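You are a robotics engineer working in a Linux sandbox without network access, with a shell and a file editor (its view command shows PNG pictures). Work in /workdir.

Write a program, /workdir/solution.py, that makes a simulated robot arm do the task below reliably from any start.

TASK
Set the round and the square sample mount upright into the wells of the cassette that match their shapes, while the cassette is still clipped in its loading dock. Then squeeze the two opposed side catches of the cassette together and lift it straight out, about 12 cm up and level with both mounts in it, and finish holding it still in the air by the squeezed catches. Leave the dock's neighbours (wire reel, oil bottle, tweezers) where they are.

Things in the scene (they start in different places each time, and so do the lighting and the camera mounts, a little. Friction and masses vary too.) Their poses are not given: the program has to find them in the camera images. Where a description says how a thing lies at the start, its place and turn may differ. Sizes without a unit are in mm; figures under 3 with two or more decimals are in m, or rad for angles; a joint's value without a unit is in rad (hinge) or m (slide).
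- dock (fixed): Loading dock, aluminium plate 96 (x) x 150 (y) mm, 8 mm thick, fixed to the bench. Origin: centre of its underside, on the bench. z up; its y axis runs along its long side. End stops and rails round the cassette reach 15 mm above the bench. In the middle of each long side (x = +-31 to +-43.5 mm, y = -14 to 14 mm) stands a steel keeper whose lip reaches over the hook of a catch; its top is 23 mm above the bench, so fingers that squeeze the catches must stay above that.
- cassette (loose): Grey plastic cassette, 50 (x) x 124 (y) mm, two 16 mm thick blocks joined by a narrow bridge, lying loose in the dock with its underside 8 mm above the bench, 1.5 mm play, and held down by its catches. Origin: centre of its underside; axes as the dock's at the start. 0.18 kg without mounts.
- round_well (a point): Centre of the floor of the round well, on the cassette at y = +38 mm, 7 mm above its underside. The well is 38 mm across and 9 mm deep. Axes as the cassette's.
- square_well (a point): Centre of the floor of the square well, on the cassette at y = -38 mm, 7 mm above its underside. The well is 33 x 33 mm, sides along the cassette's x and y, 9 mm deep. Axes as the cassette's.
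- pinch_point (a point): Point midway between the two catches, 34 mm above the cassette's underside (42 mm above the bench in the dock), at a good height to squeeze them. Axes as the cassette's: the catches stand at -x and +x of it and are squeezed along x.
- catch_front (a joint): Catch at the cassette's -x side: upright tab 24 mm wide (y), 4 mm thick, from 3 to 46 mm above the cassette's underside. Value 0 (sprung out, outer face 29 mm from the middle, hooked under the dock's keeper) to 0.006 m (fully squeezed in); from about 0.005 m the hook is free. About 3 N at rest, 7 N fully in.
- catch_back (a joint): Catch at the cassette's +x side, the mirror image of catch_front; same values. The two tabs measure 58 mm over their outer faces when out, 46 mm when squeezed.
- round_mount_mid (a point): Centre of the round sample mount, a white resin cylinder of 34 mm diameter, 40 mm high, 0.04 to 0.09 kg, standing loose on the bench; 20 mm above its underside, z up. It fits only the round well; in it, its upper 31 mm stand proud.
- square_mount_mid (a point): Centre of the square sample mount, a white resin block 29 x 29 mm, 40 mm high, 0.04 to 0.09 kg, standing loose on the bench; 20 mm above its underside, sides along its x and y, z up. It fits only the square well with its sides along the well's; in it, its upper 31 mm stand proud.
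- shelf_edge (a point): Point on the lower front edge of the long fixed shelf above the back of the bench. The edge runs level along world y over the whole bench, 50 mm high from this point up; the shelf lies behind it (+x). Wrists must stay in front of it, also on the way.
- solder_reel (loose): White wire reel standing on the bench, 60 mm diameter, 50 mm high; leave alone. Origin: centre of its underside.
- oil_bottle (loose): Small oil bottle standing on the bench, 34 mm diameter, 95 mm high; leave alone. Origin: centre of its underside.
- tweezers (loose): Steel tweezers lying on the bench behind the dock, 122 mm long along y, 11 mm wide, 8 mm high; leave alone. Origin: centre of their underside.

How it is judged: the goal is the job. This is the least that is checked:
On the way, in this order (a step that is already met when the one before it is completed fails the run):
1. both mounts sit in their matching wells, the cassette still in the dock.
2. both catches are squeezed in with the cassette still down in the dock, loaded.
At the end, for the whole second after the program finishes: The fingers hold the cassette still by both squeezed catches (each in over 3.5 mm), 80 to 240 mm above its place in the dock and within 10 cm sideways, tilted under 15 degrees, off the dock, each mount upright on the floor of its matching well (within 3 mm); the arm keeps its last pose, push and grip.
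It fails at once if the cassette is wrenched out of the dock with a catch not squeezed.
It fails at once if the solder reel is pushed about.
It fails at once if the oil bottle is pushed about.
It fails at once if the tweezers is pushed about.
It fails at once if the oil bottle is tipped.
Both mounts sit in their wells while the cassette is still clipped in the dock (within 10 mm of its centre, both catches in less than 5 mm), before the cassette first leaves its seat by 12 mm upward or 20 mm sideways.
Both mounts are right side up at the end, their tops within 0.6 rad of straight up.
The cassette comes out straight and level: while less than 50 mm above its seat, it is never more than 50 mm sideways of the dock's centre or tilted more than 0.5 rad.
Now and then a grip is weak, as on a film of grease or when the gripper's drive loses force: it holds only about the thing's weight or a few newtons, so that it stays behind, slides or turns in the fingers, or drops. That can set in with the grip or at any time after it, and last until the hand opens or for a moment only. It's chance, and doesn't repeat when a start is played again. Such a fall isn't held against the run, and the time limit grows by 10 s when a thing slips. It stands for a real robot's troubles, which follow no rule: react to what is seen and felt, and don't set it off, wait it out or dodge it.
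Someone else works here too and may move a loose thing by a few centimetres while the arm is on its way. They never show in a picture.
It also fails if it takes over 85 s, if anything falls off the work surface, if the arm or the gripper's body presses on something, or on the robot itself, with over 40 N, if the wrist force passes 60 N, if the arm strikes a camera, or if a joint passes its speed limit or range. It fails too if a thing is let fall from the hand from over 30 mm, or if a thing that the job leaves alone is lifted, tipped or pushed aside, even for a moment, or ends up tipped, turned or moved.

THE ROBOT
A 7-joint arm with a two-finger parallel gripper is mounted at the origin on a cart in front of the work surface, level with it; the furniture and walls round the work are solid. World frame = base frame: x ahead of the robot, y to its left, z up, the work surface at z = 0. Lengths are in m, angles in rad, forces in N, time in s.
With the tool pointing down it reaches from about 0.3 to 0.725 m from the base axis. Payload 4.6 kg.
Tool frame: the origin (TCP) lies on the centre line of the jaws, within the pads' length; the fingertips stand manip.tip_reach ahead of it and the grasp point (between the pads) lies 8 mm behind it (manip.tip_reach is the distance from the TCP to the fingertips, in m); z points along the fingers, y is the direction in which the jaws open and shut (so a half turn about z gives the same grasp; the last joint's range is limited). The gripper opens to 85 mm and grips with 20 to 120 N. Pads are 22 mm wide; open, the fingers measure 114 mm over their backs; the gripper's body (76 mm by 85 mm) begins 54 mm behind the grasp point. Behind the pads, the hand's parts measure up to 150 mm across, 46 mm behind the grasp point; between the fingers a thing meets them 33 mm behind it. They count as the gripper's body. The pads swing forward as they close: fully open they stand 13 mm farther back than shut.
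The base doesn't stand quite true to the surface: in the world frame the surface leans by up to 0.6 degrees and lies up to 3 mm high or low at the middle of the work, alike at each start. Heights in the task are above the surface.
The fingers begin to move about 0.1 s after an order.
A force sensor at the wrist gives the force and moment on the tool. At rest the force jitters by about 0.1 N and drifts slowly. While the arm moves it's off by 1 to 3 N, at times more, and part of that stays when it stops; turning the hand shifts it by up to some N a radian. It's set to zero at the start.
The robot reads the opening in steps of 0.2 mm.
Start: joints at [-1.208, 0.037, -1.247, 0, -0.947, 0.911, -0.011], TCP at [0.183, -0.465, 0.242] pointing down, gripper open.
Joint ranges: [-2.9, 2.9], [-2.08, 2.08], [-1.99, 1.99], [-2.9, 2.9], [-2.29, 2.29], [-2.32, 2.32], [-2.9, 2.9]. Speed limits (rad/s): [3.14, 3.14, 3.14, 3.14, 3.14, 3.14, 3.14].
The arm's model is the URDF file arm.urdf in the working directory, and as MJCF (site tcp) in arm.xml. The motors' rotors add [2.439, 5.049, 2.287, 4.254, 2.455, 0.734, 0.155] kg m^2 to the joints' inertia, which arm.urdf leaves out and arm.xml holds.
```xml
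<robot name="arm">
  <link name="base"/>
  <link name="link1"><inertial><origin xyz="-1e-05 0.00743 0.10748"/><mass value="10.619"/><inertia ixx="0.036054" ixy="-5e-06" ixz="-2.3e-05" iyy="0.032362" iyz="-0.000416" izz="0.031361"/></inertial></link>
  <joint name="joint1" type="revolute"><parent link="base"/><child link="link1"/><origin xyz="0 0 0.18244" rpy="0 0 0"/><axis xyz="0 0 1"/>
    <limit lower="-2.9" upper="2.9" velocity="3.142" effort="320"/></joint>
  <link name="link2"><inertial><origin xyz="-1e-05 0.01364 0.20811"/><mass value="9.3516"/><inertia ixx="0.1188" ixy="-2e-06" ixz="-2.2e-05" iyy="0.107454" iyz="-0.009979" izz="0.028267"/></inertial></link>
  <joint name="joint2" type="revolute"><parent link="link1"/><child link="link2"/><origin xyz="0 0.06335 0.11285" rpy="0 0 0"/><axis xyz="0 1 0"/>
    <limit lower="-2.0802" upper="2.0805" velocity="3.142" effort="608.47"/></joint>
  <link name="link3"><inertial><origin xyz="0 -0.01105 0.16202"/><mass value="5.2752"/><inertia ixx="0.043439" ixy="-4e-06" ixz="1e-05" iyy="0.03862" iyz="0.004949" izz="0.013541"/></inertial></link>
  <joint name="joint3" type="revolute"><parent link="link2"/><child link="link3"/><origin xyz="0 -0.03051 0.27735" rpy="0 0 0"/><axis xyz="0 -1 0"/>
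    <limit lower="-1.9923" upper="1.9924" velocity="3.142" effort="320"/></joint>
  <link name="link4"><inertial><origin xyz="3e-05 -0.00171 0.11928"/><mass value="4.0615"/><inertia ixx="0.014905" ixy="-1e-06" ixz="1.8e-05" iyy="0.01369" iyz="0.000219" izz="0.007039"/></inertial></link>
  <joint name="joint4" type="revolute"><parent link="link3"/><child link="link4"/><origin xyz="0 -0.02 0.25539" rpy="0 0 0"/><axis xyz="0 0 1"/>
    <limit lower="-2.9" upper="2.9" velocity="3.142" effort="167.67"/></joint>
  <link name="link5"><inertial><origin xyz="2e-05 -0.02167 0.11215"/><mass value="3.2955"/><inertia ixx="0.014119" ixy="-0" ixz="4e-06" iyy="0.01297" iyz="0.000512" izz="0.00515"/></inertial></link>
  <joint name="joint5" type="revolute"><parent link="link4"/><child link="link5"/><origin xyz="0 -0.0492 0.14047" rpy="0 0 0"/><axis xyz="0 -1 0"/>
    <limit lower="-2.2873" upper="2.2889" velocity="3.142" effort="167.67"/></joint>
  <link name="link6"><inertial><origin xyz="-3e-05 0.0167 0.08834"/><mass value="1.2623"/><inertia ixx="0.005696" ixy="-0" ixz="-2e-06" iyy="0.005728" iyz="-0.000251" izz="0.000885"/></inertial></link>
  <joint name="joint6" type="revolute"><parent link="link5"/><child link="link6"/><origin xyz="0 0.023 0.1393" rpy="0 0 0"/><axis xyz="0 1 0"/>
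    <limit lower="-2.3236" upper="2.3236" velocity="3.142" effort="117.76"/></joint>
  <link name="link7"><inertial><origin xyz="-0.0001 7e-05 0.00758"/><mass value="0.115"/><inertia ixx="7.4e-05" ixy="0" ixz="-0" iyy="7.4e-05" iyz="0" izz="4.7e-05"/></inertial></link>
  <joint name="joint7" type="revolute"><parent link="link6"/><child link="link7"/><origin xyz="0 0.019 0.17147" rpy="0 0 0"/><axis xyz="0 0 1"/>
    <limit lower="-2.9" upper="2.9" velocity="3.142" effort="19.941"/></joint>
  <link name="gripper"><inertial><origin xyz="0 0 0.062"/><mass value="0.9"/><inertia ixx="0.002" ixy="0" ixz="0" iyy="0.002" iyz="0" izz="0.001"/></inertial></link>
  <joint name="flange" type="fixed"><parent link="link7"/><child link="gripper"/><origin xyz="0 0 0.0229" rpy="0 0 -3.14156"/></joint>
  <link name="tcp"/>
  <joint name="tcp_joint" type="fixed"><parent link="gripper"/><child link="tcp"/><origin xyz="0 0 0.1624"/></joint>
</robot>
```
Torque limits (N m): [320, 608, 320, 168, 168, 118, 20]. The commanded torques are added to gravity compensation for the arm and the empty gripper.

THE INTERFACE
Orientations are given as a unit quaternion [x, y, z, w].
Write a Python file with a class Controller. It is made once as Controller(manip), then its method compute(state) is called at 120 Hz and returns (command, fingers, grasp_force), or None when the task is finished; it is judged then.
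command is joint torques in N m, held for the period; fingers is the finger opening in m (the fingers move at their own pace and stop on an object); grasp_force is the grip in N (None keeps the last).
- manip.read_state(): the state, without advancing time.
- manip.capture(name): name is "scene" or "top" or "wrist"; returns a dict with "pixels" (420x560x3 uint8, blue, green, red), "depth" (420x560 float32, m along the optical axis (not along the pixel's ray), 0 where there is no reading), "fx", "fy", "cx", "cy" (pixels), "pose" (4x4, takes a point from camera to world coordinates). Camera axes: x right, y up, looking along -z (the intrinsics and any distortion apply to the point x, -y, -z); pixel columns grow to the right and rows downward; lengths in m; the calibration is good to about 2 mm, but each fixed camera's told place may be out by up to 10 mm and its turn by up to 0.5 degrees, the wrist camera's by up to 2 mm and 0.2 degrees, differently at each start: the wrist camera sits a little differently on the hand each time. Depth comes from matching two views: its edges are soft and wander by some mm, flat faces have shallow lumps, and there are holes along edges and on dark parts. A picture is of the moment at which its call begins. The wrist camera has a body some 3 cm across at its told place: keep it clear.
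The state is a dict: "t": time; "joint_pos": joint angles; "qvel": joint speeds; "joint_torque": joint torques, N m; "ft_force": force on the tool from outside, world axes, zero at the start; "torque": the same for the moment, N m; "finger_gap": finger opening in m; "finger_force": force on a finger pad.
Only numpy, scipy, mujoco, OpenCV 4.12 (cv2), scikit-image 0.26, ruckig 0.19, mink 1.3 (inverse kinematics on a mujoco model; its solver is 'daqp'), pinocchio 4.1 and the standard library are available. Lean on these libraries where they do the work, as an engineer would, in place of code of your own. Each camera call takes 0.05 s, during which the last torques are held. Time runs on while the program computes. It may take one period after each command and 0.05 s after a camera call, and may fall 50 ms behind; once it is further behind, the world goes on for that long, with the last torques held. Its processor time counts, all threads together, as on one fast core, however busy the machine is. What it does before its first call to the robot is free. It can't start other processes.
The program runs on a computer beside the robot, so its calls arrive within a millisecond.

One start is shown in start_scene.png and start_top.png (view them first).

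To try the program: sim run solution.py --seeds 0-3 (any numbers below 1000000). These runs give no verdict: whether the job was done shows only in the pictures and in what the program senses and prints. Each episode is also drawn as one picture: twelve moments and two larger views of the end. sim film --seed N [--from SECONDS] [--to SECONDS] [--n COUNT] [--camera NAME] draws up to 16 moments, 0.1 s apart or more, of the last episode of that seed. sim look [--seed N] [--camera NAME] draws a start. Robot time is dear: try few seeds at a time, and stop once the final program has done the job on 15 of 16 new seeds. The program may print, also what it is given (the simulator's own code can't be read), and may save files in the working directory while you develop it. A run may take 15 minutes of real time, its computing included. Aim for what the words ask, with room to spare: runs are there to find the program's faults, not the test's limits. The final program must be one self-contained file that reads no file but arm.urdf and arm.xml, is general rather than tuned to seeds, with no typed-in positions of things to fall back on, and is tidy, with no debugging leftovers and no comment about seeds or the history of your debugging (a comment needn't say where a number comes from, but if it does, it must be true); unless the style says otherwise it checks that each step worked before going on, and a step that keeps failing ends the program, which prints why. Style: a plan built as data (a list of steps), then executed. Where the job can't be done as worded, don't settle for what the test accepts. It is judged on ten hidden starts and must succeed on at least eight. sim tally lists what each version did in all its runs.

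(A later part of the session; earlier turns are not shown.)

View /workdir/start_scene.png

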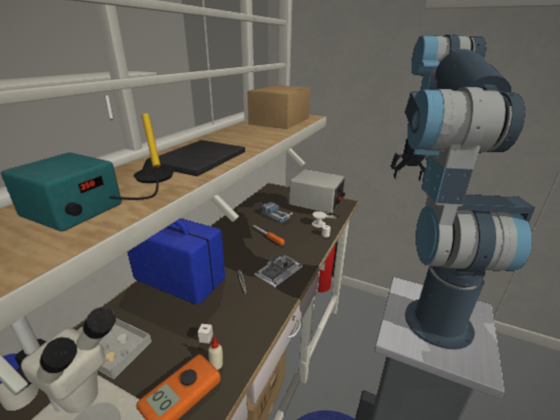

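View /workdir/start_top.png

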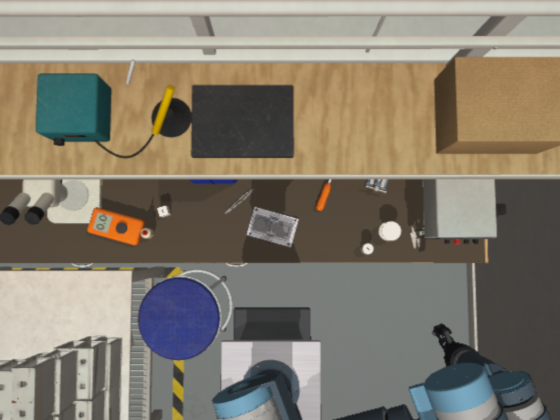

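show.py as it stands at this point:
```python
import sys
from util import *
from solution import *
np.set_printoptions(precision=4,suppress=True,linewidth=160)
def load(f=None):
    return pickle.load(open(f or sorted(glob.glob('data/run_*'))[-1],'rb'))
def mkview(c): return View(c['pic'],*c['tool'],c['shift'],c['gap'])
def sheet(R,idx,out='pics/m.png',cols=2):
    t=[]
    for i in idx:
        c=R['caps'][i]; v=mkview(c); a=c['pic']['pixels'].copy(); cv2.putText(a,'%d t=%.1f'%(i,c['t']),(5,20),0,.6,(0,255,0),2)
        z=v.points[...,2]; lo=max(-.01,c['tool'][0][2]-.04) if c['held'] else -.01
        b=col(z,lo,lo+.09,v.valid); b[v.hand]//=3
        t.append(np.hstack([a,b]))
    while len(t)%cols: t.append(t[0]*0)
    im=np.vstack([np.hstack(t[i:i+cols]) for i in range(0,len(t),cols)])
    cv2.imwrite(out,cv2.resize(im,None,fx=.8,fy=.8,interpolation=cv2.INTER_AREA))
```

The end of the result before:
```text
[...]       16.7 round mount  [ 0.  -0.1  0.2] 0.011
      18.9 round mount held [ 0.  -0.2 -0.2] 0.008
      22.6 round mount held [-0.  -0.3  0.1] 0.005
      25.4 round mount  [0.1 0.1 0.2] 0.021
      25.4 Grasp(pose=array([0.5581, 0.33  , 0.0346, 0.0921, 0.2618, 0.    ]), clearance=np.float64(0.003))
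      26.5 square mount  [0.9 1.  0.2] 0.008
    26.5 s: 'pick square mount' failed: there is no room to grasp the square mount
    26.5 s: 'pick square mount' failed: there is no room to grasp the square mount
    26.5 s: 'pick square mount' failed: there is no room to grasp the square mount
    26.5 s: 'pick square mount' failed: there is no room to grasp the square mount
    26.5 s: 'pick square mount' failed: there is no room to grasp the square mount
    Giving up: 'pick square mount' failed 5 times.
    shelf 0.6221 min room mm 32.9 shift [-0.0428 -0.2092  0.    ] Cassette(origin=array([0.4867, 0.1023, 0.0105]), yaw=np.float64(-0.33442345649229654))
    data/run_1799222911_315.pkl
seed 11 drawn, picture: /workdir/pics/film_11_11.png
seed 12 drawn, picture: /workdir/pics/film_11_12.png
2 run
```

```bash
cd /workdir; python - <<'E'
from show import *
A=load('data/run_1799222923_62.pkl');B=load('data/run_1799222911_315.pkl')
print(len(B['caps']))
R=dict(caps=[A['caps'][i] for i in(4,12,13,14)]+[B['caps'][i] for i in (4,-1)]); sheet(R,range(6))
cv2.imwrite('pics/m2.png',np.hstack([cv2.resize(col(x,0,.1,x!=0)[30:110,300:390][::-1,::-1],None,fx=8,fy=8,interpolation=0) for x in(A['heights'],B['heights'])]))
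for X in (A,B):
    h=X['heights']; i,j=np.unravel_index(np.where(np.arange(440)>300,h,0)[:100].argmax(),(100,440)); print(i*.003+.3015,j*.003-.6585); print((h[i-8:i+9,j-8:j+9]*1000).astype(int))
L=B['log']
for r in L[(L[:,0]>12.4)&(L[:,0]<15)][::12]: print(r[0].round(2),(r[1:4]*1000).round(2),r[10:13].round(1),r[13:16].round(4))
L=A['log']
for r in L[(L[:,0]>35)][::15]: print(r[0].round(2),(r[1:4]*1000).round(2),r[10:13].round(1),r[13:16].round(4))
E
```

View /workdir/pics/m.png

View /workdir/pics/m2.png

View /workdir/pics/film_11_11.png

```text
16
0.5085 0.3405
[[ 0  1  1  0  1  0  1  0  0  0  0  0  0  1  0  0  0]
 [ 0  0  0  1  1  1  1  0  0  0  0  0  0  0  1  0  0]
 [ 1  1  1  0  1  0  0  0  0  0  0  1  0  0  0  0  0]
 [ 0  0  0  0  0  1  0  0  0  0  1  0  0  1  1  0  0]
 [ 1  1  1  0  0 52 53 53 54 53  0  0  0  0  0  0  0]
 [ 0  0  0  0 54 54 56 66 66 59 53 52  0  1  1  0  0]
 [ 0  1  0 53 54 61 70 71 73 69 55 55 52  1  0  0  0]
 [ 0  0  0 54 55 71 75 85 73 73 72 56 55 52  1  1  1]
 [ 1  1  0 53 56 72 78 88 91 82 72 58 56 53  1  1  2]
 [ 1  0  0 53 57 71 74  0 89 82 73 69 56 54  0  0  1]
 [ 0  0  0  0 57 64 72 73 74 74 73 69 56 54  0  0  1]
 [ 0  0  0  0 54 61  0 71 72 72 70 56 55 53  1  0  1]
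 [ 0  0  0  0 54 55 55 56 58 57 57 56 54 51  0  1  1]
 [ 0  0  0  0  0  0 55 56 56 56 56 55 53  0  0  0  1]
 [ 0  3  2  0  0  0  0 53 55 54 53 52  0  1  0  1  1]
 [ 1  0  0  0  0  0  0  0  0  0  0  0  0  1  1  0  1]
 [ 1  1  0  0  0  0  0  0  0  0  0  0  0  1  0  1  0]]
0.4965 0.3195
[[ 1  0  0  1  0  0  1  0  1  1  0  0  0  1  0  1  0]
 [ 0  1  1  1  1  1  1  0  1  1  0  0  1  0  0  0  0]
 [ 0  1  1  1  1  1  0  0  0  1  0  0  1  0  0  1  1]
 [ 1  0  1  0  0  0 20  0  0  0  0  0  0  0  0  1  0]
 [ 0  1  1  1  0 35 53 55 55 57 55 55  0  0  0  0  0]
 [ 0  2  1  1 48 54 55 57 67 67 62 58  0  0  0  0  0]
 [ 0  1  1 44 52 55 58 73 73 72 69 60 56  0  0  0  0]
 [ 2  0  1 47 54 56 72 84 83 77 73 58 58 55  0  0  1]
 [ 1  0  0 52 54 70 72 74 89 75 72 71 58 55  0  0  1]
 [ 0  0  0 48 54 67 71 74 80 76 73 64 57 56  0  1  0]
 [ 0  1  0  0 54 56 68 71 73 72 72 57 57 56  2  0  0]
 [ 0  0  0  0 49 56 55 56 56 57 57 56 55 53  5  1  1]
 [ 0  0  0  0  1 53 55 55 56 54 55 55 54 43 10  1  0]
 [ 0  1  0  0  0  0  1 53 54 54 52 51 18  6  0  0  0]
 [ 0  0  0  0  0  0  0  0  0  0  0  0  1  1  1  0  1]
 [ 0  0  0  0  0  0  1  2  0  0  0  1  0  0  0  0  0]
 [ 0  1  0  0  1  0  1  0  0  0  1  0  0  1  1  1  0]]
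12.41 [ 490.04 -234.74   35.23] [-0.2 -0.2 -0.1] [0.056 0.    0.04 ]
12.51 [ 490.04 -234.74   35.23] [-0.  -0.2  0. ] [0.0554 0.     0.04  ]
12.61 [ 490.04 -234.74   35.23] [-0.2 -0.2  0.1] [0.0416 0.     0.039 ]
12.71 [ 490.04 -234.74   35.23] [-0.2 -0.1  0.1] [0.0396 0.     0.036 ]
12.81 [ 490.04 -234.74   35.23] [-0.3  0.1  0.1] [0.0366 0.     0.033 ]
12.91 [ 490.04 -234.74   35.25] [-0.5  0.5  5.6] [0.0337 6.7813 0.03  ]
13.01 [ 490.02 -234.74   35.64] [-2.3  1.1  8.5] [ 0.0327 33.9269  0.027 ]
13.11 [ 490.01 -234.74   35.81] [-1.3  0.7  3.9] [ 0.0327 34.339   0.024 ]
13.21 [ 490.01 -234.74   36.11] [-0.  -0.3 -1. ] [ 0.0327 34.7658  0.    ]
13.31 [ 490.02 -234.74   39.04] [ 0.1  0.  -1.5] [ 0.0327 34.7743  0.    ]
13.41 [ 490.03 -234.74   43.92] [ 0.1  0.3 -0.4] [ 0.0327 34.7748  0.    ]
13.51 [ 490.04 -234.74   46.93] [-0.1 -0.4 -0.1] [0.0337 5.5404 0.    ]
13.61 [ 490.04 -234.74   47.23] [-0.2 -0.1 -0.7] [ 0.0323 36.119   0.    ]
13.76 [ 490.04 -234.74   47.23] [-0.4 -0.2 -0.7] [ 0.0323 36.1188  0.    ]
13.86 [ 490.04 -234.74   46.83] [-0.2 -0.3 -0.3] [ 0.0323 36.1206  0.    ]
13.96 [ 490.04 -234.74   45.66] [-0.2 -0.2 -0.5] [ 0.0323 36.1208  0.    ]
14.06 [ 490.04 -234.74   44.46] [ 0.1 -0.4 -0.5] [ 0.0323 36.1206  0.    ]
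14.16 [ 490.04 -234.74   43.26] [-0.  -0.1 -0.3] [ 0.0323 36.1209  0.    ]
14.26 [ 490.04 -234.74   42.06] [ 0.  -0.3 -0.7] [ 0.0323 36.121   0.    ]
14.36 [ 490.04 -234.74   41.54] [-1.   2.5  8.7] [ 0.0323 37.0068  0.048 ]
14.46 [ 490.04 -234.74   41.54] [ 0.4 -0.1  0.4] [0.0358 0.     0.048 ]
14.56 [ 490.04 -234.74   41.59] [-0.1 -0.   0.1] [0.0477 0.     0.048 ]
14.66 [ 490.04 -234.74   44.65] [-0.2  0.5 -1. ] [0.0479 0.     0.048 ]
14.76 [ 490.04 -234.74   55.32] [ 0.1 -0.4 -1.1] [0.0479 0.     0.048 ]
14.86 [ 490.04 -234.74   73.22] [-0.5 -0.   0.2] [0.0479 0.     0.048 ]
14.96 [ 490.04 -234.74   92.44] [-0.5 -1.1  0.1] [0.0479 0.     0.048 ]
35.01 [514.91 -46.11  43.75] [1.2 0.7 0.1] [0.0741 0.     0.074 ]
35.13 [514.91 -46.11  39.49] [ 0.5  1.3 -0.3] [0.0741 0.     0.074 ]
35.26 [514.91 -46.11  39.23] [0.6 1.2 0.2] [0.0741 0.     0.064 ]
35.38 [514.91 -46.11  39.23] [0.5 1.1 0.3] [0.0659 0.     0.0634]
35.51 [514.91 -46.11  39.23] [0.7 1.1 0.3] [0.0634 0.     0.0612]
35.63 [514.91 -46.11  39.23] [0.4 1.3 0.3] [0.061  0.     0.0589]
35.76 [514.91 -46.11  39.23] [0.5 1.2 0.3] [0.0588 0.     0.0567]
35.88 [514.91 -46.11  39.39] [0.6 1.3 6.9] [0.0566 3.2986 0.0544]
36.01 [514.91 -46.11  39.68] [0.3 0.4 8.7] [0.0544 4.0764 0.0522]
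36.13 [514.91 -46.13  40.04] [-0.3 -0.7  8.3] [0.0521 4.8376 0.0499]
36.26 [514.91 -46.14  40.37] [-0.1 -0.   8.4] [0.0499 5.6051 0.0477]
36.38 [514.91 -46.14  40.72] [0.1 0.3 9.2] [0.0477 6.3773 0.0454]
36.51 [514.9  -46.14  41.11] [-0.5  1.5 12.8] [ 0.0455 11.633   0.0432]
36.63 [514.9  -46.14  41.68] [-1.1  1.5 15.1] [ 0.0438 36.2119  0.0409]
36.76 [514.89 -46.14  42.21] [-0.8  1.2  9.8] [ 0.043  44.2777  0.0387]
36.88 [514.89 -46.14  42.48] [-0.4  1.3  4.8] [ 0.043  44.9336  0.0364]
37.01 [514.89 -46.14  42.55] [0.2 0.9 2. ] [ 0.0428 45.26    0.0342]
37.13 [514.89 -46.14  42.88] [ 0.4  0.7 -3.5] [ 0.0428 45.9543  0.    ]
37.26 [514.89 -46.14  45.36] [ 0.3  0.9 -3. ] [ 0.0428 45.9783  0.    ]
37.38 [514.89 -46.14  48.48] [ 1.1  0.9 -2.7] [ 0.0428 45.9761  0.    ]
37.51 [514.89 -46.14  50.44] [ 0.5  1.  -3. ] [ 0.0428 45.9842  0.    ]
37.63 [514.89 -46.14  50.55] [ 0.6  0.9 -3. ] [ 0.0428 45.9728  0.    ]
37.81 [514.89 -46.14  50.65] [ 0.6  0.9 -3.1] [ 0.0428 45.9621  0.    ]
37.93 [514.89 -46.14  52.54] [ 0.3  0.7 -3. ] [ 0.0428 45.9702  0.    ]
38.06 [514.89 -46.14  55.65] [ 0.2  1.  -2.8] [ 0.0428 45.9729  0.    ]
38.18 [514.89 -46.14  58.78] [ 0.4  0.9 -3.6] [ 0.0428 45.973   0.    ]
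38.31 [514.89 -46.14  61.9 ] [ 0.7  1.2 -3.3] [ 0.0428 45.9767  0.    ]
38.43 [514.89 -46.14  65.03] [ 0.3  0.8 -3. ] [ 0.0428 45.9752  0.    ]
38.56 [514.89 -46.14  67.32] [ 0.3  0.8 -2.5] [ 0.0428 45.9864  0.    ]
38.68 [514.89 -46.14  67.55] [ 0.5  0.7 -2.9] [ 0.0428 45.9739  0.    ]
38.86 [514.89 -46.14  67.68] [ 0.3  0.6 -3.2] [ 0.0428 45.953   0.    ]
38.98 [514.89 -46.14  72.49] [ 0.7  0.5 -3.5] [ 0.0428 45.9442  0.    ]
39.11 [514.89 -46.14  86.55] [ 1.1 -0.1 -3. ] [ 0.0428 45.9481  0.    ]
39.23 [514.89 -46.14 109.58] [ 1.1  0.5 -3.2] [ 0.0428 45.9793  0.    ]
39.36 [514.89 -46.14 134.93] [ 0.3  1.4 -1.4] [ 0.0428 46.0246  0.    ]
39.48 [514.89 -46.14 152.89] [ 0.9  1.4 -2.6] [ 0.0428 46.0298  0.    ]
39.61 [514.89 -46.14 161.49] [ 0.1  0.9 -1.8] [ 0.0428 46.0319  0.    ]
39.73 [514.89 -46.14 162.55] [ 0.4  0.9 -2.9] [ 0.0428 45.9985  0.    ]
39.91 [514.89 -46.14 162.55] [ 0.4  0.8 -2.8] [ 0.0428 45.9938  0.    ]
40.03 [514.89 -46.14 162.55] [ 0.4  0.8 -2.8] [ 0.0428 45.9911  0.    ]
40.16 [514.89 -46.14 162.55] [ 0.5  0.9 -3.1] [ 0.0428 45.9907  0.    ]
40.28 [514.89 -46.14 162.55] [ 0.5  0.9 -2.8] [ 0.0428 45.9936  0.    ]
```

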